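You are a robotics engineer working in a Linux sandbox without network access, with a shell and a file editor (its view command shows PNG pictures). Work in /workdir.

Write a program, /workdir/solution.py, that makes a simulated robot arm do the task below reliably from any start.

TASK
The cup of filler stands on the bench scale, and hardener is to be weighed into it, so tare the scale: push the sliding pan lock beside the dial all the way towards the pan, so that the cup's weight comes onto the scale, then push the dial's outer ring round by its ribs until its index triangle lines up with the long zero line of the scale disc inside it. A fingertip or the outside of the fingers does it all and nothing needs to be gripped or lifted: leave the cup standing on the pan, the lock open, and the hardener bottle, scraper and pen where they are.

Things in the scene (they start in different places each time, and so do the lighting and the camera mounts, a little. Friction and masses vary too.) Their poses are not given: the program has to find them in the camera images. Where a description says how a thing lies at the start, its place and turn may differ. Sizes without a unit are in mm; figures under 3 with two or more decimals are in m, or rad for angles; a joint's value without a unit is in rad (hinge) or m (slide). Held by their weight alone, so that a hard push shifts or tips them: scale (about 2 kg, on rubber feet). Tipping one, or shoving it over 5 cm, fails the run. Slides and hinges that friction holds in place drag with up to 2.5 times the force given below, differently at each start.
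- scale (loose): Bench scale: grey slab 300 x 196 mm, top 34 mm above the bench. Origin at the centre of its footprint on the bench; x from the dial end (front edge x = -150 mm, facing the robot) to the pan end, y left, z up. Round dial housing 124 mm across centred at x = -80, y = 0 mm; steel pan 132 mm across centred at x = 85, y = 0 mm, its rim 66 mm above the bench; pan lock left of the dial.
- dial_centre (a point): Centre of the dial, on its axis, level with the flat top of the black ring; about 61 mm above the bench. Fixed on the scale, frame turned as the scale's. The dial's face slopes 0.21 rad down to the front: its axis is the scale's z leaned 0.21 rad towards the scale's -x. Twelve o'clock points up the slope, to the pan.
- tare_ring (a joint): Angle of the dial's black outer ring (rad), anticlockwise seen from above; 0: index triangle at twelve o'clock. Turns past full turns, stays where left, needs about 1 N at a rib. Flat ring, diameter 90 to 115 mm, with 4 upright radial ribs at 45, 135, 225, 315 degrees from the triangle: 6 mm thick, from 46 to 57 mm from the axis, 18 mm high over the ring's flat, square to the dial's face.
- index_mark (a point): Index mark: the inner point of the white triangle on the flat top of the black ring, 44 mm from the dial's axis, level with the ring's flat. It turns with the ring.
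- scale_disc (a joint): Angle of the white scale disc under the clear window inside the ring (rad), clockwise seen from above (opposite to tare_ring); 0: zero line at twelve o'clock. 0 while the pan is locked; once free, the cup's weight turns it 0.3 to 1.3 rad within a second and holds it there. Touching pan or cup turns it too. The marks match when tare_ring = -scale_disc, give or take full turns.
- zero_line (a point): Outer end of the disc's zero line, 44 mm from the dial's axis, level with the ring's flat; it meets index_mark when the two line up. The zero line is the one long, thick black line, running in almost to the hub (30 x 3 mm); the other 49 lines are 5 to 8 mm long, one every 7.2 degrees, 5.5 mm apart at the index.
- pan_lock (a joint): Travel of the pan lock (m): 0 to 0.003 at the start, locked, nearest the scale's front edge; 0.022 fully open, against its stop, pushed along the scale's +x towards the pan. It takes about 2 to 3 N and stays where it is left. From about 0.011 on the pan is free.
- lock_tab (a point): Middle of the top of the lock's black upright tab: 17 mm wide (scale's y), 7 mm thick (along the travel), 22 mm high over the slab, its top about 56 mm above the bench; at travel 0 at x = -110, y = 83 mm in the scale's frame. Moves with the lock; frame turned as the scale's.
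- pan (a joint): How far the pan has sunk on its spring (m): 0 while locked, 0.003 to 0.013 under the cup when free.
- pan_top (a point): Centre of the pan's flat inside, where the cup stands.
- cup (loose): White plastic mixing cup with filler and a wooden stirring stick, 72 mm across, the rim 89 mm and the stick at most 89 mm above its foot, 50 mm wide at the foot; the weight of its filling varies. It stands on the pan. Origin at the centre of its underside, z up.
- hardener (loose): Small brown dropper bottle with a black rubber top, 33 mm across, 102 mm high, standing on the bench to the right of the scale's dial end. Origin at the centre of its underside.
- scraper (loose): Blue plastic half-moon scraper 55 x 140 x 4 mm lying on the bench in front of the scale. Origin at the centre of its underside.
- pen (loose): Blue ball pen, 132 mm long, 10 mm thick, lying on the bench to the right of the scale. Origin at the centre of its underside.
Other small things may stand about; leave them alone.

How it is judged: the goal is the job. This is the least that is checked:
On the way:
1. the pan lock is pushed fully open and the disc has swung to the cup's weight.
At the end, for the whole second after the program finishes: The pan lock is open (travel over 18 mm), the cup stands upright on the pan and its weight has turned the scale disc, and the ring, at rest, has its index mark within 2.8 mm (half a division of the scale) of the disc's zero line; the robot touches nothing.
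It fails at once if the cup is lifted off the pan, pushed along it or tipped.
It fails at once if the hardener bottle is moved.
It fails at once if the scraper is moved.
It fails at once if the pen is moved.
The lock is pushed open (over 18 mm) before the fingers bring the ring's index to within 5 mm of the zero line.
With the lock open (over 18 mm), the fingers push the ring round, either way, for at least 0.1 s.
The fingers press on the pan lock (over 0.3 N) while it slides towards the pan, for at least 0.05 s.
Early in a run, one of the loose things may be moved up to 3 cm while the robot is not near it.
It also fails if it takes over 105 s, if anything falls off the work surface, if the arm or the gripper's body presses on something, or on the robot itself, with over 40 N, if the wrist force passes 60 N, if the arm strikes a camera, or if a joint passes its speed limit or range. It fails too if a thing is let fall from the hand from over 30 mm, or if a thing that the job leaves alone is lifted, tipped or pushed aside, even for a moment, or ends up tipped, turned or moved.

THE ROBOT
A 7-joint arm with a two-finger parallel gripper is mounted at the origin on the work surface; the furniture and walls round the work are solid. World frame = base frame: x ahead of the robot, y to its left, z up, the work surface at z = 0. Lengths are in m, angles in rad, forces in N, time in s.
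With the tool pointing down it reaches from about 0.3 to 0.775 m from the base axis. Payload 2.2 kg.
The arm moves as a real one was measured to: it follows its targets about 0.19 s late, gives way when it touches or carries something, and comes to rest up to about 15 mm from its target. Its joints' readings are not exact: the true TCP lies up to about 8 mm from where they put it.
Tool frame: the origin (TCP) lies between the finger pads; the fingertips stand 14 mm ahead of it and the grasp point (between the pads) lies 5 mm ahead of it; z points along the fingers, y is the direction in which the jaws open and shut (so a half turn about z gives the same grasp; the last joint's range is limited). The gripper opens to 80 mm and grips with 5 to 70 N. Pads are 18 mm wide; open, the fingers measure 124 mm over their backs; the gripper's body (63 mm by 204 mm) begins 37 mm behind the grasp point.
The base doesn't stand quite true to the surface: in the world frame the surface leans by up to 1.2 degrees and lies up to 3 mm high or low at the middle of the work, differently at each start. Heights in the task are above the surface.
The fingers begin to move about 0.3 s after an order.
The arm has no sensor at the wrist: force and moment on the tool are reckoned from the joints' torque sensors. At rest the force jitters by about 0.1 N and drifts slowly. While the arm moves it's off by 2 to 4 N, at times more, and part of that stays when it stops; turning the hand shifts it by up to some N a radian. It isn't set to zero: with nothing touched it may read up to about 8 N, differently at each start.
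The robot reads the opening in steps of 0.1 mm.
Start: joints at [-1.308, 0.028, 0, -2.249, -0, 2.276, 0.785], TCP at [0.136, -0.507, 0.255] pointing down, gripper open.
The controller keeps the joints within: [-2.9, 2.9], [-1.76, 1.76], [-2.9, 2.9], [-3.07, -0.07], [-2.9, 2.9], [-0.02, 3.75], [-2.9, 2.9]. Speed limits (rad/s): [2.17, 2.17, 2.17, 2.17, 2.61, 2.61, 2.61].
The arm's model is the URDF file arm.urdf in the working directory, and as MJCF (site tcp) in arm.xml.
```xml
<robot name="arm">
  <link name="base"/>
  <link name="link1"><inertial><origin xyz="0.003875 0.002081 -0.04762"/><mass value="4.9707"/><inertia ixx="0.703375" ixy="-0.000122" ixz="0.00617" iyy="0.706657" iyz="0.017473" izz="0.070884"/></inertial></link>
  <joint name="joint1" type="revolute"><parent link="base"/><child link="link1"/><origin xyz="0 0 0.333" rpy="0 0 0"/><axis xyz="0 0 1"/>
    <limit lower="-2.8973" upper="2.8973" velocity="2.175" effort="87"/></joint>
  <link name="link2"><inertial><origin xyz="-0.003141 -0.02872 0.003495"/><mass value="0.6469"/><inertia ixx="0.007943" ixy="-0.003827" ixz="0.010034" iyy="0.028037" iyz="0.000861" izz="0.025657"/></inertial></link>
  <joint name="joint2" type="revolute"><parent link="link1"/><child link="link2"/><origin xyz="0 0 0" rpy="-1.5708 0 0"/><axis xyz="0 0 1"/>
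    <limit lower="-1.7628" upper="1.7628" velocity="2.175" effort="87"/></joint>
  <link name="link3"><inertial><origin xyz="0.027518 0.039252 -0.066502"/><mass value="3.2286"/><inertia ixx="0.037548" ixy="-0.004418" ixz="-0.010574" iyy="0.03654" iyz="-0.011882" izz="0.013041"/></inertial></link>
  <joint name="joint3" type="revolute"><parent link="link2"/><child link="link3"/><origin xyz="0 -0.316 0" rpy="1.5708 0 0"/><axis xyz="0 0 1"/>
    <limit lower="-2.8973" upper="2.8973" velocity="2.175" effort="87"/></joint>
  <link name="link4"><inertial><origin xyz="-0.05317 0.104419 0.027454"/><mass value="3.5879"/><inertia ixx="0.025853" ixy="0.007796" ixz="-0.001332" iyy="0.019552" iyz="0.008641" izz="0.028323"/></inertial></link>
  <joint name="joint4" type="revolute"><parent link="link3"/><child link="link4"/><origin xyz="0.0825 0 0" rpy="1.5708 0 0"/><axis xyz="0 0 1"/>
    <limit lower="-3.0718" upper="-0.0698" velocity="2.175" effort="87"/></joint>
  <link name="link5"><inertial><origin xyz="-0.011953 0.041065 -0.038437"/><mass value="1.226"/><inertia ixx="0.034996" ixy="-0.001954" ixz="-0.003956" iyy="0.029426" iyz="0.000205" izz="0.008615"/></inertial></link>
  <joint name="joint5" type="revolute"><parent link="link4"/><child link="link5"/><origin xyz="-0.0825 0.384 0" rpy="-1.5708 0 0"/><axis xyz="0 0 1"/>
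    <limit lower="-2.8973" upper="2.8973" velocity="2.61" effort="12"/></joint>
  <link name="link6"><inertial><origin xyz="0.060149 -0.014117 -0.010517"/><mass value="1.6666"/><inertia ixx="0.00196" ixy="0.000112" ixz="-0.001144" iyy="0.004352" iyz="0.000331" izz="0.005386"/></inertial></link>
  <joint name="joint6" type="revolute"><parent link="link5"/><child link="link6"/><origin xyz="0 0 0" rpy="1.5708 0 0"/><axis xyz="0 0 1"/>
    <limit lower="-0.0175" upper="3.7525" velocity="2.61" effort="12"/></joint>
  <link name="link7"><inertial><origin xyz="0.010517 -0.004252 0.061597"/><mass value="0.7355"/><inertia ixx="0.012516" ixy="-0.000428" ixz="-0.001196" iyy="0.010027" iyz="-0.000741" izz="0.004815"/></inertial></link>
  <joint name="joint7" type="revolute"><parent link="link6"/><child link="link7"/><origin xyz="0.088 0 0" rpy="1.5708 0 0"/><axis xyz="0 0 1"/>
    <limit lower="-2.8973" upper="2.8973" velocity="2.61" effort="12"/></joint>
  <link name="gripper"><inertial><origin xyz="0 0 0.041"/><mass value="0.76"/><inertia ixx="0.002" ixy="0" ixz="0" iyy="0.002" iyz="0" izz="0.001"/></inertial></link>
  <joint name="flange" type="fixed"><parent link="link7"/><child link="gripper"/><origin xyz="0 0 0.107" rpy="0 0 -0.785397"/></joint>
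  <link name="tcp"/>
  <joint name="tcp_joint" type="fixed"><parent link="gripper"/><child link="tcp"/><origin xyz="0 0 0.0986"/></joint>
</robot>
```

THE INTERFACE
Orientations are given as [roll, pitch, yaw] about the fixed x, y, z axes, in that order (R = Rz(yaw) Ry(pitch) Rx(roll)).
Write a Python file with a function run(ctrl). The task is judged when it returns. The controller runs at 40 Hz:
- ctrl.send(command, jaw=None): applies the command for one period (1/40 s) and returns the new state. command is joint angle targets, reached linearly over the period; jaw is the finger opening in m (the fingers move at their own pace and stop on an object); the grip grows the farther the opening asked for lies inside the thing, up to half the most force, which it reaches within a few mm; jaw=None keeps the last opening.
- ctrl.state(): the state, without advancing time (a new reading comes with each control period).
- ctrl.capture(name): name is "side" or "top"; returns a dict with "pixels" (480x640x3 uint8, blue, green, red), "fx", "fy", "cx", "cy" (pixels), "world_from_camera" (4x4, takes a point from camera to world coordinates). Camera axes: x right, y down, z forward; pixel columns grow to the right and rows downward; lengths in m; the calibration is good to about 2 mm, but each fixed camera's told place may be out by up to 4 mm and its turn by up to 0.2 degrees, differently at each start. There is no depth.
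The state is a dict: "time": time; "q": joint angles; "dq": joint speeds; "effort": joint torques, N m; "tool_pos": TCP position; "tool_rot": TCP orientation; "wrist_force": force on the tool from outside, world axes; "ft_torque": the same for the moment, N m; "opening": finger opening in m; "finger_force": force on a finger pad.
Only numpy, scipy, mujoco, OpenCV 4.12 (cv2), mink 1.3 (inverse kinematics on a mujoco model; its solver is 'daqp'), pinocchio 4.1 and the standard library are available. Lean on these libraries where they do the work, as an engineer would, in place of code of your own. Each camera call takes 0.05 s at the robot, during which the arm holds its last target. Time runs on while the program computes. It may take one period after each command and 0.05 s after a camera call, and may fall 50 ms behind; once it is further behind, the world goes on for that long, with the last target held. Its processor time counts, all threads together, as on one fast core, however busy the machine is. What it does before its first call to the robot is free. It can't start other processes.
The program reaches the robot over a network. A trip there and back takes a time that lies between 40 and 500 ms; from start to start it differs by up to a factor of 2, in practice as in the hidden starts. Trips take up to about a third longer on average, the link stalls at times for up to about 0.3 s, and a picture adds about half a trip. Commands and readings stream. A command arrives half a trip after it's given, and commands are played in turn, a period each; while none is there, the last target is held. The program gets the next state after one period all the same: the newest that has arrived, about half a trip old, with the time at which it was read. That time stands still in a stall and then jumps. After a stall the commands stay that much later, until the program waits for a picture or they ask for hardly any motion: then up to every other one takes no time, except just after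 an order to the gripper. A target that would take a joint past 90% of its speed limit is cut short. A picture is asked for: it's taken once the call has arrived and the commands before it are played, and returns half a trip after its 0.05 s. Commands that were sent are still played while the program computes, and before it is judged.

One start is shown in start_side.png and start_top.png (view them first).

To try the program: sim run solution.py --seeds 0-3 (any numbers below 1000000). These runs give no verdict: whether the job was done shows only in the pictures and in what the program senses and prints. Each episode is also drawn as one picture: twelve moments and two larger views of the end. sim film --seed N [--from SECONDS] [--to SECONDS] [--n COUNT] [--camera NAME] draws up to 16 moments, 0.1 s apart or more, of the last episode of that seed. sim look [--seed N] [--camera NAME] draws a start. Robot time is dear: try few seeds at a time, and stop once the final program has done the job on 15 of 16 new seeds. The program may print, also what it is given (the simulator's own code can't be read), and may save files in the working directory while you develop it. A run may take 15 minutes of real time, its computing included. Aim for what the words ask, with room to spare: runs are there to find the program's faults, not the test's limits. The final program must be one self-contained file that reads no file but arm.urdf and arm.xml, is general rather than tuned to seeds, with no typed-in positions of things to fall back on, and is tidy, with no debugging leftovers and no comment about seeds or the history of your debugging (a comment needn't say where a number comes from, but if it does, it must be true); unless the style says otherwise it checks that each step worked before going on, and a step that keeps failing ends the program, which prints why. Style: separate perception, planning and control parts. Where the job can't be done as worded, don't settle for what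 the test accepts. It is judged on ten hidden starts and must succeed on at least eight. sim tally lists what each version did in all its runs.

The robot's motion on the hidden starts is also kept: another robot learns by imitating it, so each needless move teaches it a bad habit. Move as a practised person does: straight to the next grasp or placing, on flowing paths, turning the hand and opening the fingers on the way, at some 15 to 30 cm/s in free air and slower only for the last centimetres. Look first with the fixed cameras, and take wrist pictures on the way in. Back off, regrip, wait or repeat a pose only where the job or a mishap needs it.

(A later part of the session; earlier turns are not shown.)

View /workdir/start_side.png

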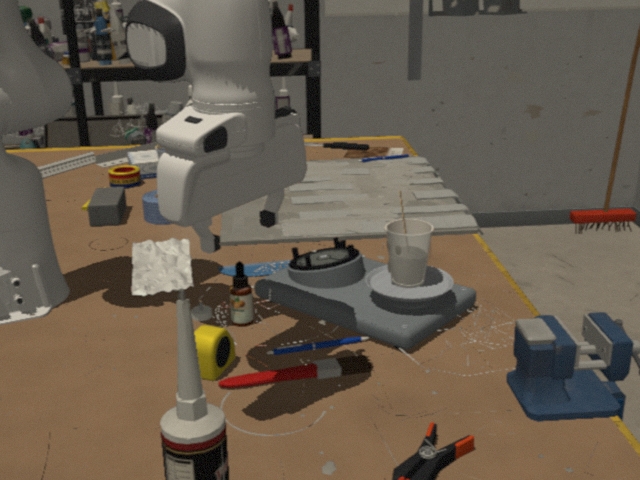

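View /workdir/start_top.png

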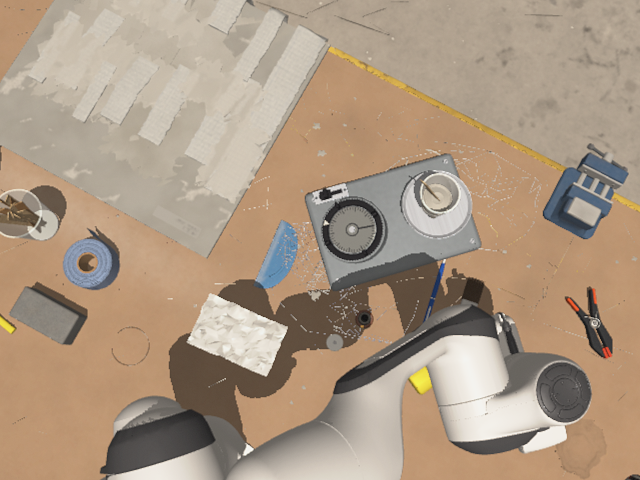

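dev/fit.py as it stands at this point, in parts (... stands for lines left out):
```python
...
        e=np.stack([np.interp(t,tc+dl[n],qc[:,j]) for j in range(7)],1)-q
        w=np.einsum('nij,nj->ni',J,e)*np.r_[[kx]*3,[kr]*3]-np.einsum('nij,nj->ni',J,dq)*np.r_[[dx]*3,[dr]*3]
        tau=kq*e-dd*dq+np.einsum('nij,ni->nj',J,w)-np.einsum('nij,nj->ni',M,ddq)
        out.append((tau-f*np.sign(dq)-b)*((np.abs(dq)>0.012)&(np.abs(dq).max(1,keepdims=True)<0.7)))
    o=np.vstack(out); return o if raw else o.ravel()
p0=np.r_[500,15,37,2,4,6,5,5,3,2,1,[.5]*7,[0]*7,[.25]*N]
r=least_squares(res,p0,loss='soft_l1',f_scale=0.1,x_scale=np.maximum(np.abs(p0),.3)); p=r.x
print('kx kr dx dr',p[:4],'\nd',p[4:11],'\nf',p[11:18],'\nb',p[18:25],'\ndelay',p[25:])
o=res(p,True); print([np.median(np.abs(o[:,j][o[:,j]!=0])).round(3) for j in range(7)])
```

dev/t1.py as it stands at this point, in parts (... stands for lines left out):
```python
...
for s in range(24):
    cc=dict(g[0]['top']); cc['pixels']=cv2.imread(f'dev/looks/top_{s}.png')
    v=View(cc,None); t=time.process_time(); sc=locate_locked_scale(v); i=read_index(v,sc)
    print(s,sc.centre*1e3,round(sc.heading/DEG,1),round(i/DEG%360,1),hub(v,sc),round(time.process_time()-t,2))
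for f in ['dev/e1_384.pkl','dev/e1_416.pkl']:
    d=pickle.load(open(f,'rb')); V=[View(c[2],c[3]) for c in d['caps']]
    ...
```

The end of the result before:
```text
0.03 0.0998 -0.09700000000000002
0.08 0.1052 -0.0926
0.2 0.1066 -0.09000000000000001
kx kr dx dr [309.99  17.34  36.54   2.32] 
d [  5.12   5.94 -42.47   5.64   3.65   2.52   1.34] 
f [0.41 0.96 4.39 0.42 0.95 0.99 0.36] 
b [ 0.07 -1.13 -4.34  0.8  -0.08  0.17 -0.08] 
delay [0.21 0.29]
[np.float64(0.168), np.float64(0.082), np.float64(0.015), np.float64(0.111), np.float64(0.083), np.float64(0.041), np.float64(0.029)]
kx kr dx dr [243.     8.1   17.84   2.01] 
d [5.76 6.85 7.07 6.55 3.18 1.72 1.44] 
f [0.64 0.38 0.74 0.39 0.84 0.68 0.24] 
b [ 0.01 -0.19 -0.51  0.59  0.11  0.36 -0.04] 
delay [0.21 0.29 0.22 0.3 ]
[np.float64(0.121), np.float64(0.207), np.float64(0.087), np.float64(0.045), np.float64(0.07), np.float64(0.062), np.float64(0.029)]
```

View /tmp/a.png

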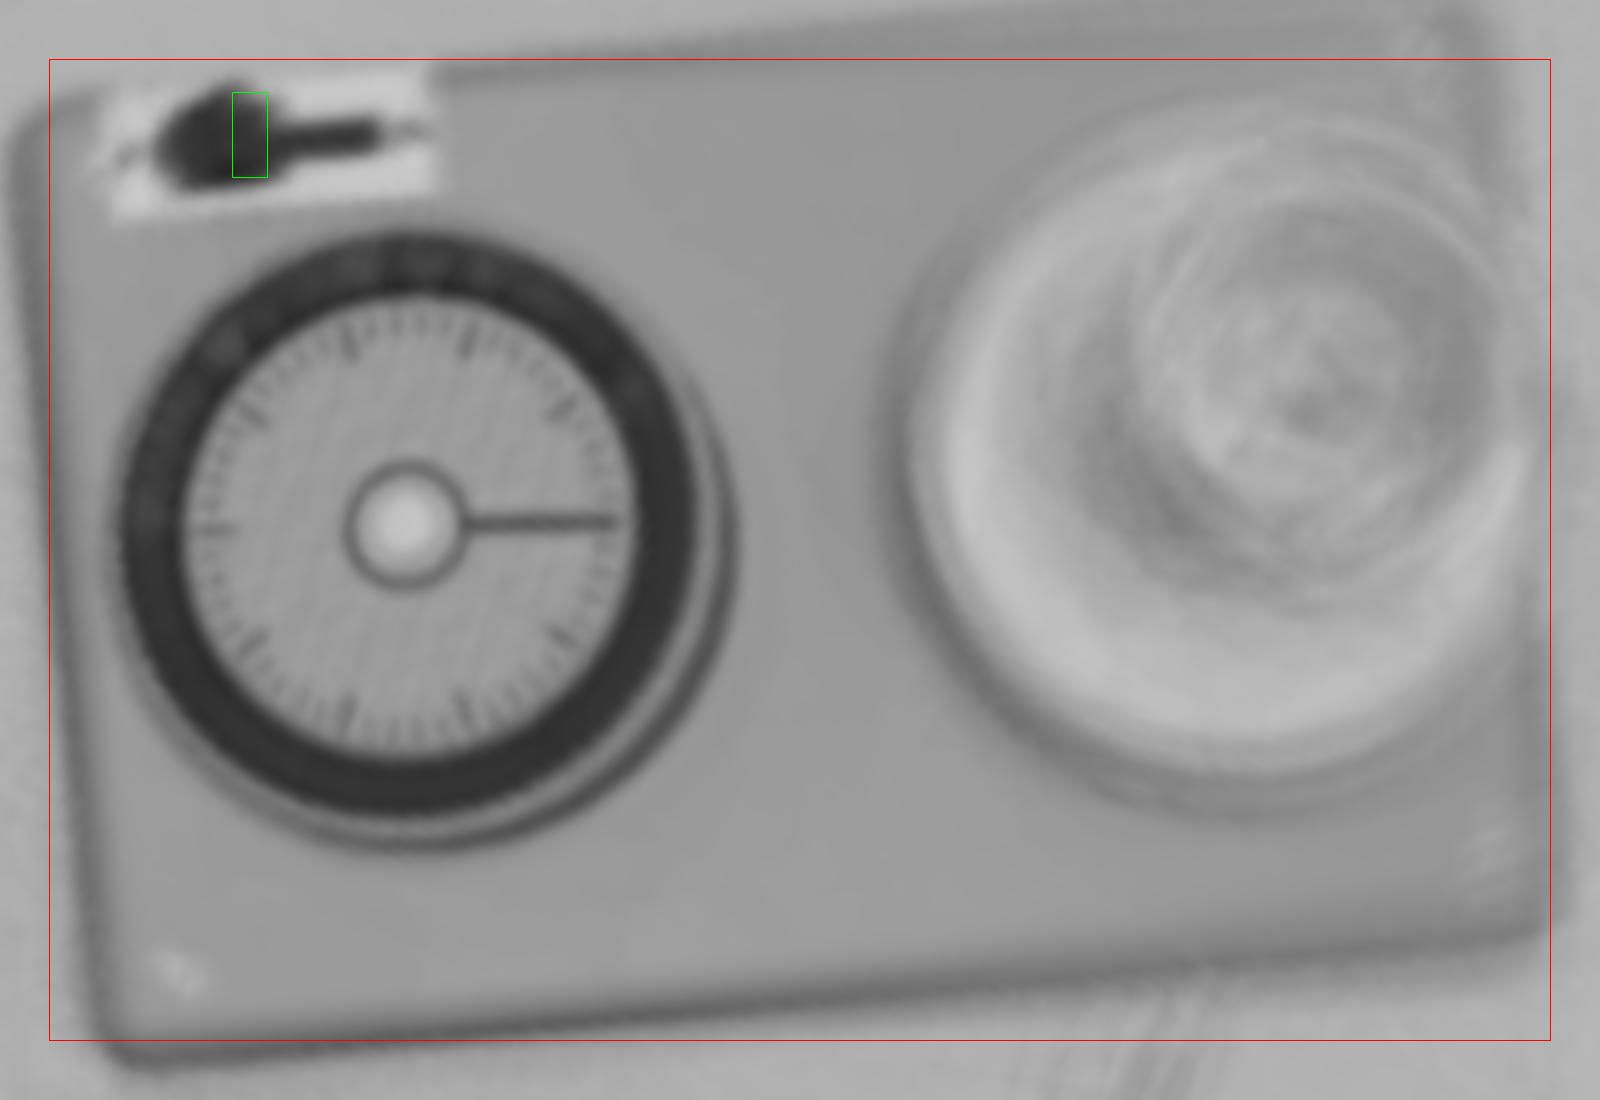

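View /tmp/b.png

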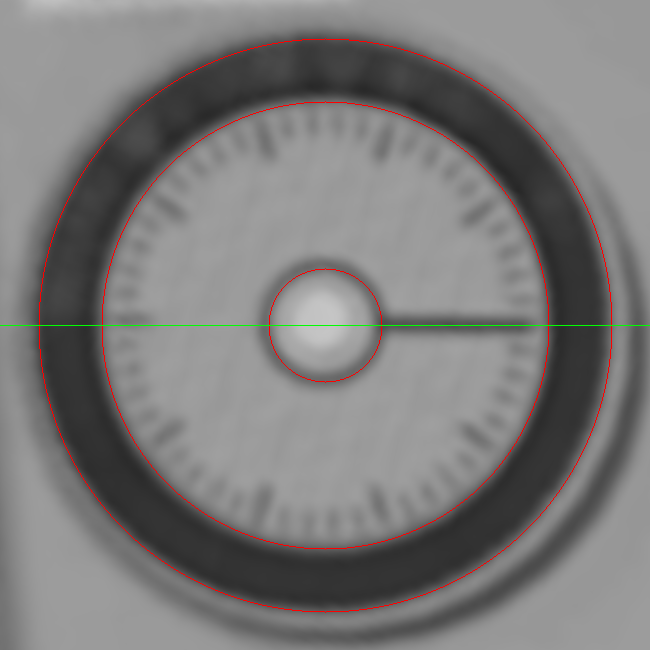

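```bash
cd /workdir; python3 - <<'E'
s=open('dev/fit.py').read()
s=s.replace("dl=p[25:]","fz=p[25]; dl=p[26:]").replace("-f*np.sign(dq)-b)","-f*np.sign(dq)-b-fz*J[:,2])").replace("[0]*7,[.25]*N]","[0]*7,1,[.25]*N]").replace("'\\ndelay',p[25:]","'\\nfz',p[25],'delay',p[26:]")
open('dev/fit.py','w').write(s)
E
python3 dev/fit.py dev/r_*.pkl dev/e1*.pkl; sim film --seed 0 --from 4 --to 8 --n 4 --camera top
```

```text
kx kr dx dr [288.34   8.84  23.59   1.42] 
d [5.62 5.83 6.74 6.46 3.3  1.74 1.36] 
f [0.66 0.79 0.79 0.46 0.83 0.69 0.24] 
b [ 0.01  0.14 -0.3   0.22  0.06  0.25 -0.05] 
fz 1.6140973411769752 delay [0.22 0.29 0.23 0.3 ]
[np.float64(0.102), np.float64(0.154), np.float64(0.072), np.float64(0.08), np.float64(0.054), np.float64(0.048), np.float64(0.021)]
picture: /workdir/pics/part_0_0.png
```

```bash
cd /workdir; python3 - <<'E'
s=open('solution.py').read()
def rep(a,b):
    global s
    assert s.count(a)==1,a
    s=s.replace(a,b)
rep('''The shut fingers do all the pushing. The fixed cameras locate the dial, and then the finger
pads in the same pictures, so that the errors of the cameras and of the joint readings cancel.
The ring is swept round in one stroke, whose last degrees are measured by the top camera.
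''','''The fixed cameras locate the dial, and the finger pads in the same pictures, so that the errors
of the cameras and of the joint readings cancel. The shut fingers push the lock. Then they open,
dip between the ribs, and a turn of the wrist about the dial's axis pushes two opposite ribs
round. The side camera, which sees under the hand, measures the last degrees of that turn.
''')
rep("from pathlib import Path\n","")
rep("""RING_THICKNESS = 0.045, 0.0575, 0.004
DISC_DEPTH = 0.003
""","""RING_THICKNESS = 0.045, 0.0575, 0.005
DISC_DEPTH, INNER_EDGE_DEPTH = 0.0025, 0.006
SLAB_HALF_WIDTH, SLAB_EDGE_HEIGHT = 0.098, 0.022
""")
rep("# The shut fingers, in the tool frame.\nTIP_AHEAD = 0.014\nTIP_HALF_X, TIP_HALF_Y = 0.009, 0.012","# The fingers, in the tool frame. The pad sizes are those of both pads together, shut.\nJAW_OPEN = 0.080\nTIP_AHEAD, TIP_HALF_X = 0.014, 0.009")
rep('''        self.value = picture["pixels"].max(axis=2).astype(np.float32)
        self.log_value = np.log(self.value + 10)
''','''        pixels = picture["pixels"].astype(np.float32)
        blue, green, red = cv2.split(pixels)
        self.value = np.maximum(np.maximum(blue, green), red)
        self.log_value = np.log(self.value + 10)
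        self.brownness = (red - blue) / (red + blue + 10)
''')
rep('''    def __init__(self, picture, state):''','''    def __init__(self, picture, state, aim=0.0):''')
rep('''np.array([picture["cx"], picture["cy"]])''','''np.array([picture["cx"], picture["cy"]]) + aim''')
rep('''
    def pin(self, point, pixel):
        """Correct the camera's aim so that point falls on pixel."""
        self.principal = self.principal + pixel - self.project(point)
''','')
rep('"""One picture, its camera, and the robot\'s state when it was taken."""','"""One picture, its camera (with aim, in pixels, added), and the robot\'s state at the time."""')
rep("angles[:, None], -DISC_DEPTH / 2)","angles[:, None], -INNER_EDGE_DEPTH)")
rep('''        shift = scale.dial_axes[:, :2] @ fit[:2] * 1e-3
        scale = replace(scale, centre=scale.centre + shift)
    return scale
''','''        ray = scale.centre + scale.dial_axes[:, :2] @ fit[:2] * 1e-3 - top.origin
        scale = replace(scale, centre=top.origin + ray * (DIAL_HEIGHT - top.origin[2]) / ray[2])
    return scale


def refine_heading(top, scale):
    """Turn the scale so that its long edges run along those of the grey slab."""
    headings = scale.heading + np.arange(-12, 12.1, 0.2) * DEG
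    x, y = np.meshgrid(np.arange(0.02, 0.21, 0.004), SLAB_HALF_WIDTH + np.arange(-8, 8.1) * 1e-3)
    z = np.full_like(x, SLAB_EDGE_HEIGHT - DIAL_HEIGHT)
    strips = np.array([np.stack([x, side * y, z], -1) for side in (-1, 1)])
    scores = []
    for heading in headings:
        profiles = top.sample(top.brownness, replace(scale, heading=heading).point(strips)).mean(axis=2)
        scores.append((profiles[:, 2:] - profiles[:, :-2]).max(axis=1).sum())
    best = gaussian_filter1d(scores, 2, mode="nearest").argmax()
    if scores[best] < 0.04:
        raise Failure("the edges of the scale are not to be seen")
    return replace(scale, heading=headings[best])
''')
rep('''while the pan is locked, the zero line gives its heading."""''','''while the pan is locked, the zero line points roughly at the pan."""''')
rep("    for _ in range(3):\n        scale = refine_dial","    for _ in range(2):\n        scale = refine_dial")
rep('''wrap(scale.heading + line))
    return scale
''','''wrap(scale.heading + line))
    return refine_dial(top, refine_heading(top, scale))
''')
rep("def read_index(top,","def read_index(view,")
i=s.index("def read_index"); j=s.index("def locate_locked_scale"); s=s[:i]+s[i:j].replace("top.","view.")+s[j:]
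rep('''def ring_pixel(view, scale, index):
    """The pixel of the dial's centre, from the outline of the ring and its ribs."""''','''def aim_error(view, scale, index):
    """Pixels from where the ring and its ribs should show to where they do."""''')
rep('''    expected = view.project(scale.centre)
    corner = np.round(expected).astype(int) - half''','''    corner = np.round(view.project(scale.centre)).astype(int) - half''')
rep("return expected + (np.array(peak)","return (np.array(peak)")
rep('''def locate_fingertip(top, side, scale, index):''','''def locate_fingertip(top, side):''')
rep("    side.pin(scale.centre, ring_pixel(side, scale, index))\n","")
rep('''    for across_axis, along_axis, margin in ((1, 2, 0.003), (2, 1, 0.003)):
        half = {1: PAD_HALF_Y, 2: PAD_LENGTH / 2}
''','''    half = {1: PAD_HALF_Y, 2: PAD_LENGTH / 2}
    for across_axis, along_axis in ((1, 2), (2, 1)):
''')
rep("side * margin * axes","side * 0.003 * axes")
rep('''    """Middle of the fingertips according''','''    """The point between the fingertips, according''')
s=s[:s.index("# ------------------------------------------------------------------------------ planning")]+'''# ------------------------------------------------------------------------------ planning

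# The hand's (lean to the scale's front, roll to its left). LOOK shows the pads to the top camera.
LOOK_TILT = (26 * DEG, 16 * DEG)
LOCK_TILT = (DIAL_SLOPE, 10 * DEG)
DIAL_TILT = (DIAL_SLOPE, 0.0)
FAST, NEAR, DIP, PUSH = 0.28, 0.16, 0.09, 0.035
TILT_RATE, SPIN_FAST, SPIN_SLOW, FORCE_RATE = 0.8, 1.7, 0.5, 30.0
WRIST_RANGE = 2.7

# The fingertip when it touches the closed lock's tab, and with the tab at its stop.
LOCK_TOUCH = TAB_CLOSED + [-TAB_THICKNESS / 2 - TIP_HALF_X, 0.001, -0.010]
LOCK_STOP = LOCK_TOUCH + [LOCK_TRAVEL, 0, 0]

# Fingertip heights over the ring's flat, and the angle by which a pushed rib leads its finger.
TURNING_HEIGHT, CROSSING_HEIGHT = 0.008, RIB_HEIGHT + 0.016
RIB_LEAD = (TIP_HALF_X + RIB_THICKNESS / 2) / RIB_INNER


@dataclass(frozen=True)
class Waypoint:
    """A fingertip pose, the push along the heading there, and the jaw and pace on the way to it."""
    position: np.ndarray
    heading: float
    tilt: tuple
    speed: float
    spin: float = 0.0
    spin_rate: float = SPIN_FAST
    push: float = 0.0
    jaw: float = 0.0

    def row(self):
        return np.r_[self.position, self.heading, self.tilt, self.spin, self.push, self.jaw]


POSITION, ANGLES, HEADING, SPIN, PUSH_FORCE, JAW = slice(0, 3), slice(3, 6), 3, 6, 7, 8


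def tool_axes(row):
    heading, lean, roll = row[ANGLES]
    return matrix([-roll, -lean, heading]) @ matrix([np.pi, 0, row[SPIN]])


def by_lock(scale, offset, speed, tilt=LOCK_TILT, **more):
    return Waypoint(scale.point(offset), scale.heading, tilt, speed, **more)


def over_dial(scale, height, spin, speed=DIP, **more):
    return Waypoint(scale.dial_point(0.0, 0.0, height), scale.heading, DIAL_TILT, speed, spin,
                    jaw=JAW_OPEN, **more)


def plan_approach(scale):
    """To above and before the lock, where both cameras see the pads and the dial."""
    return [by_lock(scale, LOCK_TOUCH + [-0.045, 0, 0.055], FAST, LOOK_TILT)]


def plan_lock_entry(scale):
    return [by_lock(scale, LOCK_TOUCH + [-0.018, 0, 0.003], NEAR),
            by_lock(scale, LOCK_TOUCH + [-0.004, 0, 0], 0.06),
            by_lock(scale, LOCK_TOUCH + [0.004, 0, 0], PUSH, push=3.0)]


def plan_lock_push(scale, force):
    return [by_lock(scale, LOCK_STOP, PUSH, push=force)]


def plan_lock_exit(scale):
    return [by_lock(scale, LOCK_STOP + [-0.005, 0, 0.002], 0.05),
            by_lock(scale, LOCK_STOP + [-0.008, 0, 0.052], NEAR)]


@dataclass(frozen=True)
class Stroke:
    """A turn of the ring: its sense (+1 anticlockwise) and the hand's spin at either end."""
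    sense: int
    first: float
    last: float


def choose_stroke(index, zero, spin, wrist):
    """The quickest way round and pair of ribs. wrist is the last joint's angle at zero spin."""
    options = []
    for sense in (-1, 1):
        turn = sense * (sense * (zero - index) % (2 * np.pi))
        for quarter in range(-6, 7):
            first = index + RIB_ANGLES[0] + quarter * np.pi / 2 - sense * RIB_LEAD
            ends = np.array([first - sense * 25 * DEG, first + turn + sense * 8 * DEG])
            if np.all(abs(wrist - ends) < WRIST_RANGE):
                cost = 0.8 * abs(ends[0] - spin) + abs(turn)
                options.append((cost, Stroke(sense, first, first + turn)))
    return min(options, key=lambda option: option[0])[1]


def plan_ring_entry(scale, stroke):
    """Over the ribs with the jaws opening, and down into the gaps behind the chosen pair."""
    return [over_dial(scale, CROSSING_HEIGHT, stroke.first - stroke.sense * 25 * DEG, NEAR),
            over_dial(scale, TURNING_HEIGHT, stroke.first - stroke.sense * 16 * DEG)]


def plan_spin(scale, stroke, start, end):
    """Spin between two angles, slowly for the last degrees."""
    slow_from = end - stroke.sense * min(5 * DEG, abs(end - start))
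    return [over_dial(scale, TURNING_HEIGHT, slow_from),
            over_dial(scale, TURNING_HEIGHT, end, spin_rate=SPIN_SLOW)]


def plan_ring_exit(scale, stroke, spin):
    """Off the ribs, up, and aside so that the top camera sees the marks."""
    back = spin - stroke.sense * 14 * DEG
    clear = over_dial(scale, CROSSING_HEIGHT + 0.004, back, NEAR)
    return [over_dial(scale, TURNING_HEIGHT + 0.002, back, spin_rate=1.0), clear,
            replace(clear, position=scale.point([-0.065, 0.08, 0.07]), speed=FAST)]


def trajectory(start, waypoints, blend):
    """One row per period from the row start, with corners and ends rounded over blend seconds."""
    rows, times = [start], [0.0]
    for point in waypoints:
        change = point.row() - rows[-1]
        times.append(times[-1] + max(np.linalg.norm(change[POSITION]) / point.speed,
                                     np.linalg.norm(change[ANGLES]) / TILT_RATE,
                                     abs(change[SPIN]) / point.spin_rate,
                                     abs(change[PUSH_FORCE]) / FORCE_RATE, 1e-3))
        rows.append(point.row())
    window = np.hanning(int(blend * RATE) + 2)[1:-1]
    ticks = np.arange(2 - len(window), np.ceil(times[-1] * RATE) + len(window)) / RATE
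    return np.stack([np.convolve(np.interp(ticks, times, column), window / window.sum(), "valid")
                     for column in np.transpose(rows)], -1)


# ------------------------------------------------------------------------------- control

class Arm:
    """Streams fingertip paths, offsetting the targets for the arm's give, sag and friction."""

    # The arm behaves like springs in the joints and at the tool, with friction in the joints.
    JOINT_STIFFNESS = np.array([40.0, 30, 50, 25, 35, 25, 10])
    TOOL_STIFFNESS = np.array([290.0, 290, 290, 9, 9, 9])
    FRICTION = np.array([0.58, 0.7, 0.0, 0.4, 0.74, 0.62, 0.22])
    BIAS = np.array([0.0, 0.14, 0.0, 0.22, 0.06, 0.25, -0.05])
    SAG_FORCE = 1.6
    REVERSAL = 0.003
    FORCE_LIMIT = 25.0

    def __init__(self, ctrl, model):
        self.ctrl = ctrl
        self.joints = mink.Configuration(model)
        self.tool = mink.FrameTask("tcp", "site", position_cost=1.0, orientation_cost=0.5)
        self.elbow = mink.PostureTask(model, cost=[0, 0, 0.1, 0, 0, 0, 0])
        self.elbow.set_target(np.zeros(7))
        self.limits = [mink.ConfigurationLimit(model, min_distance_from_limits=0.08)]
        self.offset = np.zeros(3)
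        self.slip = np.zeros(7)
        self.fade_in = 0.0
        state = ctrl.state()
        self.joints.update(state["q"])
        self.rest_force = state["wrist_force"]
        roll, pitch, yaw = state["tool_rot"]
        self.row = Waypoint(fingertip(state), yaw, (-pitch, wrap(np.pi - roll)), 0.0).row()

    def calibrate(self, offset):
        """From now on, positions are those of the true fingertip."""
        self.row[POSITION] += offset - self.offset
        self.offset = offset

    def tip(self, state):
        return fingertip(state) + self.offset

    def wrist_angle(self, waypoint):
        """The last joint's angle at a waypoint, taken back to zero spin."""
        trial = mink.Configuration(self.joints.model, self.joints.q)
        row = replace(waypoint, spin=self.row[SPIN]).row()
        self._solve(trial, row, iterations=8)
        return trial.q[-1] + row[SPIN]

    def follow(self, waypoints, blend=0.35, settle=0.25):
        rows = trajectory(self.row, waypoints, blend)
        for row in [*rows, *[rows[-1]] * int(settle * RATE)]:
            state = self.ctrl.send(self._command(row), jaw=JAW_OPEN if row[JAW] > 0 else 0.0)
            self.row = row
            if np.linalg.norm(state["wrist_force"] - self.rest_force) > self.FORCE_LIMIT:
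                self.ctrl.send(state["q"])
                raise Failure("the hand ran into something")

    def _solve(self, joints, row, iterations):
        axes = tool_axes(row)
        tcp = row[POSITION] - self.offset - TIP_AHEAD * axes[:, 2]
        self.tool.set_target(mink.SE3.from_rotation_and_translation(mink.SO3.from_matrix(axes), tcp))
        for _ in range(iterations):
            step = mink.solve_ik(joints, [self.tool, self.elbow], 1.0, "daqp",
                                 damping=1e-6, limits=self.limits)
            joints.integrate_inplace(step, 1.0)

    def _command(self, row):
        before = self.joints.q
        self._solve(self.joints, row, iterations=2)
        q = self.joints.q
        jacobian = np.zeros((6, 7))
        mujoco.mj_jacSite(self.joints.model, self.joints.data, jacobian[:3], jacobian[3:], 0)
        self.slip = np.clip(self.slip + (q - before) / self.REVERSAL, -1, 1)
        self.fade_in = min(self.fade_in + 1 / RATE, 1.0)
        losses = self.FRICTION * self.slip + self.BIAS + self.SAG_FORCE * jacobian[2]
        push = row[PUSH_FORCE] * np.array([np.cos(row[HEADING]), np.sin(row[HEADING]), 0])
        torque = self.fade_in * losses + push @ jacobian[:3]
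        stiffness = np.diag(self.JOINT_STIFFNESS) + jacobian.T * self.TOOL_STIFFNESS @ jacobian
        return q + np.linalg.solve(stiffness, torque)


# ------------------------------------------------------------------------------- the job

ATTEMPTS = 3
# The scale slides under a push not much harder than a stiff lock needs, so start gently.
FIRST_PUSH, PUSH_PER_METRE, EXTRA_PUSH = 5.0, 400.0, 1.0
LOCK_SLACK = 0.0015
STOP_SHORT, ON_THE_MARK, GOOD_ENOUGH = 7 * DEG, 1.0 * DEG, 2.2 * DEG


class Job:
    """Runs the steps in turn, checking each before the next."""

    def __init__(self, ctrl):
        model = mujoco.MjModel.from_xml_path("arm.xml")
        self.ctrl = ctrl
        self.arm = Arm(ctrl, model)
        self.aims = {"top": np.zeros(2), "side": np.zeros(2)}
        self.scale = self.index = self.zero = None

    def look(self, camera):
        picture = self.ctrl.capture(camera)
        return View(picture, self.ctrl.state(), self.aims[camera])

    def approach(self):
        """Go to the lock, and measure the scale (it may have been moved) and the fingertip there."""
        self.scale = locate_locked_scale(self.look("top"))
        for attempt in range(ATTEMPTS):
            self.arm.follow(plan_approach(self.scale), blend=0.7)
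            try:
                return self.measure(self.look("top"), self.look("side"))
            except Failure:
                if attempt == ATTEMPTS - 1:
                    raise

    def measure(self, top, side):
        self.scale = locate_locked_scale(top)
        self.index = read_index(top, self.scale)
        if self.index is None:
            raise Failure("the index triangle is not to be seen")
        error = aim_error(side, self.scale, self.index)
        self.aims["side"] += error
        side.principal += error
        self.arm.calibrate(locate_fingertip(top, side))

    def open_lock(self):
        """Push the lock to its stop and read where the disc has swung to."""
        lead_in, force = plan_lock_entry(self.scale), FIRST_PUSH
        for _ in range(ATTEMPTS + 1):
            self.arm.follow(lead_in + plan_lock_push(self.scale, force), settle=0.4)
            top = self.look("top")
            self.scale = refine_dial(top, self.scale)
            self.zero = read_zero_line(top, self.scale, -np.mean(DISC_SWING), np.ptp(DISC_SWING) / 2)
            short = (self.scale.point(LOCK_STOP) - self.arm.tip(top.state)) @ self.scale.axes[:, 0]
            if short < LOCK_SLACK and self.zero is not None:
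                return
            lead_in, force = [], force + EXTRA_PUSH + PUSH_PER_METRE * np.clip(short, 0, 0.005)
        self.arm.follow(plan_lock_exit(self.scale))
        raise Failure("the lock would not open" if short >= LOCK_SLACK else "the disc did not swing")

    def turn_ring(self, lead_in):
        """One stroke that brings the index to the zero line, and the retreat from it."""
        scale, arm = self.scale, self.arm
        wrist = arm.wrist_angle(over_dial(scale, TURNING_HEIGHT, 0.0))
        stroke = choose_stroke(self.index, self.zero, arm.row[SPIN], wrist)
        entry = plan_ring_entry(scale, stroke)
        spin = stroke.last - stroke.sense * STOP_SHORT
        arm.follow(lead_in + entry + plan_spin(scale, stroke, entry[-1].spin, spin))
        for _ in range(5):
            index = read_index(self.look("side"), scale, self.zero, 18 * DEG)
            left = stroke.last - spin if index is None else wrap(self.zero - index)
            if stroke.sense * left < ON_THE_MARK or stroke.sense * (spin - stroke.last) > 8 * DEG:
                break
            arm.follow(plan_spin(scale, stroke, spin, spin + left))
            spin += left
        arm.follow(plan_ring_exit(scale, stroke, spin))

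    def miss(self):
        """The angle from the index to the zero line, seen from above with the hand aside."""
        top = self.look("top")
        self.scale = refine_dial(top, self.scale)
        self.index = read_index(top, self.scale)
        self.zero = read_zero_line(top, self.scale, -np.mean(DISC_SWING), np.ptp(DISC_SWING) / 2)
        if self.index is None or self.zero is None:
            raise Failure("the marks cannot be read after turning the ring")
        return wrap(self.zero - self.index)

    def tare(self):
        self.approach()
        self.open_lock()
        for attempt in range(ATTEMPTS):
            self.turn_ring(plan_lock_exit(self.scale) if attempt == 0 else [])
            miss = abs(self.miss())
            if miss < GOOD_ENOUGH:
                return miss
        raise Failure("the index would not come to rest on the zero line")


def run(ctrl):
    try:
        miss = Job(ctrl).tare()
        print(f"Tared: the index is {miss * INDEX_RADIUS * 1e3:.1f} mm from the zero line.")
    except Failure as reason:
        print(f"Stopped: {reason}.")
'''
rep("RIB_ANGLES = np","INDEX_RADIUS = 0.044\nRIB_ANGLES = np")
open('solution.py','w').write(s)
t=open('dev/mk.sh').read().replace("self.configuration.q","self.joints.q").replace("tr('ring_pixel',None)","tr('aim_error',None); tr('choose_stroke',lambda r:(r.sense,round(r.first/DEG),round(r.last/DEG)))").replace("if isinstance(r,Scale) else r)","if isinstance(r,Scale) else (r.sense,r.first,r.last) if isinstance(r,Stroke) else r)")
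open('dev/mk.sh','w').write(t)
E
cat > dev/t2.py <<'E'
import sys,time; sys.path.insert(0,'.')
from solution import *
np.set_printoptions(precision=2,suppress=True,linewidth=200)
m=mujoco.MjModel.from_xml_path('arm.xml')
q0=np.array([-1.308,0.028,0,-2.249,0,2.276,0.785])
class C:
    def __init__(s): s.Q=[q0]; s.d=mujoco.MjData(m)
    def state(s):
        s.d.qpos[:]=s.Q[-1]; mujoco.mj_kinematics(m,s.d)
        return dict(q=s.Q[-1],tool_pos=s.d.site_xpos[0].copy(),tool_rot=Rotation.from_matrix(s.d.site_xmat[0].reshape(3,3)).as_euler('xyz'),wrist_force=np.zeros(3))
    def send(s,q,jaw=None): s.Q.append(q); return s.state()
g=np.stack(np.meshgrid(np.linspace(-.0315,.0315,7),np.linspace(-.102,.102,41),[-.046,-.08,-.13]),-1).reshape(-1,3)
for c,h in (((.37,-.2),-54),((.5,-.28),-78),((.38,-.28),-78),((.5,-.18),-54)):
  for idx,z in ((25,-17),(60,-50),(100,-75),(130,-40),(160,-17),(110,-75),(185,-17)):
    sc=Scale(np.r_[c,.061],h*DEG); ct=C(); a=Arm(ct,m); rows=[]
    oc=a._command
    a._command=lambda r:(rows.append(r),oc(r))[1]
    a.follow(plan_approach(sc),.7); a.follow(plan_lock_entry(sc)+plan_lock_push(sc,5)); w=a.wrist_angle(over_dial(sc,TURNING_HEIGHT,0)); st=choose_stroke(idx*DEG,z*DEG,0,w)
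    e=plan_ring_entry(sc,st); a.follow(plan_lock_exit(sc)+e+plan_spin(sc,st,e[-1].spin,st.last)); a.follow(plan_ring_exit(sc,st,st.last))
    Q=np.array(ct.Q)
    P=np.concatenate([r[:3]+g@tool_axes(r).T for r in rows])-sc.centre; S=P@sc.axes; Dl=P@sc.dial_axes; r=np.hypot(*Dl[:,:2].T)
    bot=(S[:,1]<-.100)&(S[:,0]<.08); cup=S[:,2]<.09;stick=S[:,2]<.135
    print(idx,z,st.sense,round(st.first/DEG),round(st.last/DEG),'w %.2f T %.1f'%(w,len(rows)/40),'rib %.0f bottle %.0f cup %.0f %.0f low %.0f'%((Dl[(r>.044)&(r<.059),2].min()-.018)*1e3,(S[bot,2].min()+.061-.102)*1e3,(np.hypot(S[cup,0]-.165,S[cup,1]).min()-.036)*1e3,(np.hypot(S[stick,0]-.165,S[stick,1]).min()-.036)*1e3,P[:,2].min()*1e3+61),np.abs(np.diff(Q,axis=0)).max(0)*40,Q[:,6].min().round(2),Q[:,6].max().round(2))
E
python3 dev/t2.py; python3 dev/t4.py; sed -i '/^for f in/,$d' dev/t1.py; sed -i 's/hub(v,sc),round/hub(v,sc),round(read_zero_line(v,sc)\/DEG,1),round/' dev/t1.py; python3 dev/t1.py
```

View /tmp/a.png

```text
25 -17 -1 85 43 w 1.98 T 9.3 rib 23 bottle 82 cup 36 36 low 66 [0.9  0.59 0.13 0.78 1.26 0.93 2.16] -0.07 2.68
60 -50 -1 120 10 w 1.98 T 10.3 rib 23 bottle 9 cup 36 36 low 66 [0.9  0.59 0.12 0.78 1.26 0.95 2.06] -0.68 2.68
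100 -75 1 40 225 w 1.98 T 10.2 rib 23 bottle 4 cup 36 36 low 66 [0.9  0.65 0.17 0.78 1.26 0.96 1.7 ] -1.96 2.68
130 -40 1 70 260 w 1.98 T 10.2 rib 23 bottle 5 cup 36 36 low 66 [0.9  0.65 0.17 0.78 1.26 0.96 2.3 ] -2.57 2.68
160 -17 1 10 193 w 1.98 T 10.2 rib 23 bottle 4 cup 36 36 low 66 [0.9  0.65 0.17 0.78 1.26 0.96 1.7 ] -1.4 2.68
110 -75 1 50 225 w 1.98 T 10.1 rib 23 bottle 4 cup 36 36 low 66 [0.9  0.65 0.17 0.78 1.26 0.96 1.7 ] -1.96 2.68
185 -17 1 35 193 w 1.98 T 9.9 rib 23 bottle 4 cup 36 36 low 66 [0.9  0.65 0.17 0.78 1.26 0.96 1.7 ] -1.4 2.68
25 -17 -1 85 43 w 2.05 T 9.4 rib 23 bottle 79 cup 36 36 low 66 [0.66 0.55 0.11 0.68 0.74 0.81 1.83] 0.14 2.53
60 -50 -1 120 10 w 2.05 T 10.5 rib 23 bottle 9 cup 36 36 low 66 [0.66 0.55 0.11 0.68 0.74 0.89 1.81] -0.47 2.53
100 -75 1 40 225 w 2.05 T 10.3 rib 23 bottle 4 cup 36 36 low 66 [0.66 0.55 0.13 0.69 0.74 1.19 1.7 ] -1.89 2.53
130 -40 1 70 260 w 2.05 T 10.3 rib 23 bottle 5 cup 36 36 low 66 [0.66 0.55 0.13 0.69 0.74 1.19 1.7 ] -2.5 2.53
160 -17 1 10 193 w 2.05 T 10.3 rib 23 bottle 4 cup 36 36 low 66 [0.66 0.55 0.14 0.69 0.74 1.19 1.7 ] -1.33 2.53
110 -75 1 50 225 w 2.05 T 10.2 rib 23 bottle 4 cup 36 36 low 66 [0.66 0.55 0.13 0.69 0.74 1.19 1.7 ] -1.89 2.53
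185 -17 1 35 193 w 2.05 T 10.0 rib 23 bottle 4 cup 36 36 low 66 [0.66 0.55 0.13 0.69 0.74 1.19 1.7 ] -1.33 2.53
25 -17 -1 85 43 w 2.12 T 9.1 rib 23 bottle 87 cup 36 36 low 66 [0.75 0.47 0.13 0.62 0.87 1.1  1.86] 0.16 2.64
60 -50 -1 120 10 w 2.12 T 10.2 rib 23 bottle 9 cup 36 36 low 66 [0.75 0.49 0.13 0.62 0.87 0.95 1.83] -0.45 2.64
100 -75 1 40 225 w 2.12 T 10.0 rib 23 bottle 4 cup 36 36 low 66 [0.75 0.64 0.13 0.62 0.87 1.16 1.7 ] -1.82 2.64
130 -40 1 70 260 w 2.12 T 10.1 rib 23 bottle 5 cup 36 36 low 66 [0.75 0.64 0.13 0.62 0.87 1.16 1.73] -2.43 2.64
160 -17 1 10 193 w 2.12 T 10.0 rib 23 bottle 4 cup 36 36 low 66 [0.75 0.64 0.13 0.62 0.87 1.15 1.7 ] -1.26 2.64
110 -75 1 50 225 w 2.12 T 9.9 rib 23 bottle 4 cup 36 36 low 66 [0.75 0.64 0.13 0.62 0.87 1.16 1.7 ] -1.82 2.64
185 -17 1 35 193 w 2.12 T 9.7 rib 23 bottle 4 cup 36 36 low 66 [0.75 0.64 0.13 0.62 0.87 1.16 1.7 ] -1.26 2.64
25 -17 -1 85 43 w 1.82 T 9.6 rib 23 bottle 76 cup 36 36 low 66 [0.74 0.49 0.11 0.63 0.9  1.1  1.99] -0.11 2.54
60 -50 -1 120 10 w 1.82 T 10.7 rib 23 bottle 9 cup 36 36 low 66 [0.74 0.49 0.1  0.63 0.9  0.87 1.93] -0.72 2.54
100 -75 1 40 225 w 1.82 T 10.5 rib 23 bottle 4 cup 36 36 low 66 [0.74 0.58 0.14 0.63 1.   1.19 1.7 ] -2.12 2.54
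130 -40 1 -20 170 w 1.82 T 10.5 rib 23 bottle 5 cup 36 36 low 66 [0.74 0.58 0.15 0.63 0.9  1.19 1.7 ] -1.16 2.54
160 -17 1 10 193 w 1.82 T 10.5 rib 23 bottle 4 cup 36 36 low 66 [0.74 0.58 0.14 0.63 1.   1.19 1.7 ] -1.56 2.54
110 -75 1 50 225 w 1.82 T 10.4 rib 23 bottle 4 cup 36 36 low 66 [0.74 0.58 0.14 0.63 1.   1.19 1.7 ] -2.12 2.54
185 -17 1 35 193 w 1.82 T 10.2 rib 23 bottle 4 cup 36 36 low 66 [0.74 0.58 0.14 0.63 1.   1.19 1.7 ] -1.56 2.54
0.03 0.0956 -0.10000000000000002
0.08 0.0954 -0.1002
0.2 0.0952 -0.10000000000000002
0 [ 383.1 -224.4   61. ] -55.0 81.8 [ 0.3 -0.3 11.4] -5.0 0.08
1 [ 446.3 -173.    61. ] -57.4 151.3 [ 0.3 -0.9 11.7] -5.7 0.08
2 [ 512.  -212.6   61. ] -62.6 69.0 [ 0.9 -0.9 11.1] -7.2 0.08
3 [ 432.7 -252.4   61. ] -71.0 108.4 [ 0.  -0.2 11.5] -6.7 0.08
4 [ 429.5 -172.4   61. ] -57.0 23.1 [ 0.3  0.2 11.5] -7.5 0.08
5 [ 490.1 -227.9   61. ] -72.1 165.7 [ 0.2 -0.3 11.4] -6.2 0.09
6 [ 436.8 -174.4   61. ] -56.5 66.7 [ 0.1 -0.4 11.2] -5.0 0.08
7 [ 400.3 -221.1   61. ] -56.4 94.8 [ 0.1 -0.  11.6] -5.5 0.08
8 [ 468.6 -200.7   61. ] -62.7 63.7 [ 0.4 -0.4 11.4] -7.0 0.08
9 [ 422.8 -280.5   61. ] -74.6 48.2 [ 0.1 -0.3 11.4] -8.0 0.08
10 [ 403.5 -201.5   61. ] -57.5 103.7 [ 0.3 -0.1 11.3] -4.5 0.08
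11 [ 370.8 -248.6   61. ] -58.7 168.1 [ 0.5 -0.6 11.9] -6.5 0.08
12 [ 470.3 -214.    61. ] -71.6 18.0 [ 0.2 -0.2 11.2] -7.5 0.08
13 [ 488.9 -282.2   61. ] -54.5 172.2 [ 0.1 -0.4 11.6] -7.5 0.08
14 [ 469.1 -255.    61. ] -55.4 128.5 [-0.3 -0.4 11.5] -7.5 0.08
15 [ 432.8 -260.1   61. ] -62.1 121.6 [-0.2 -0.4 11.5] -4.0 0.08
16 [ 411.5 -250.    61. ] -65.7 125.3 [ 0.2 -0.2 11.3] -9.5 0.08
17 [ 409.7 -216.4   61. ] -63.3 55.0 [ 0.2 -0.6 11.5] -7.2 0.08
18 [ 511.8 -269.1   61. ] -62.8 134.7 [-0.  -0.1 11.2] -4.7 0.08
19 [ 460.  -255.4   61. ] -70.7 143.0 [ 0.2 -0.1 11.1] -8.0 0.08
20 [ 420.9 -204.4   61. ] -62.6 94.3 [ 0.8 -0.6 11.4] -7.7 0.08
21 [ 442.6 -203.3   61. ] -73.9 90.7 [ 0.1 -0.4 11.9] -6.5 0.08
22 [ 398.5 -214.7   61. ] -61.9 81.4 [ 0.4 -0.5 11.5] -4.5 0.08
23 [ 526.9 -251.8   61. ] -71.1 154.9 [ 0.7 -0.6 11.6] -9.5 0.08
```

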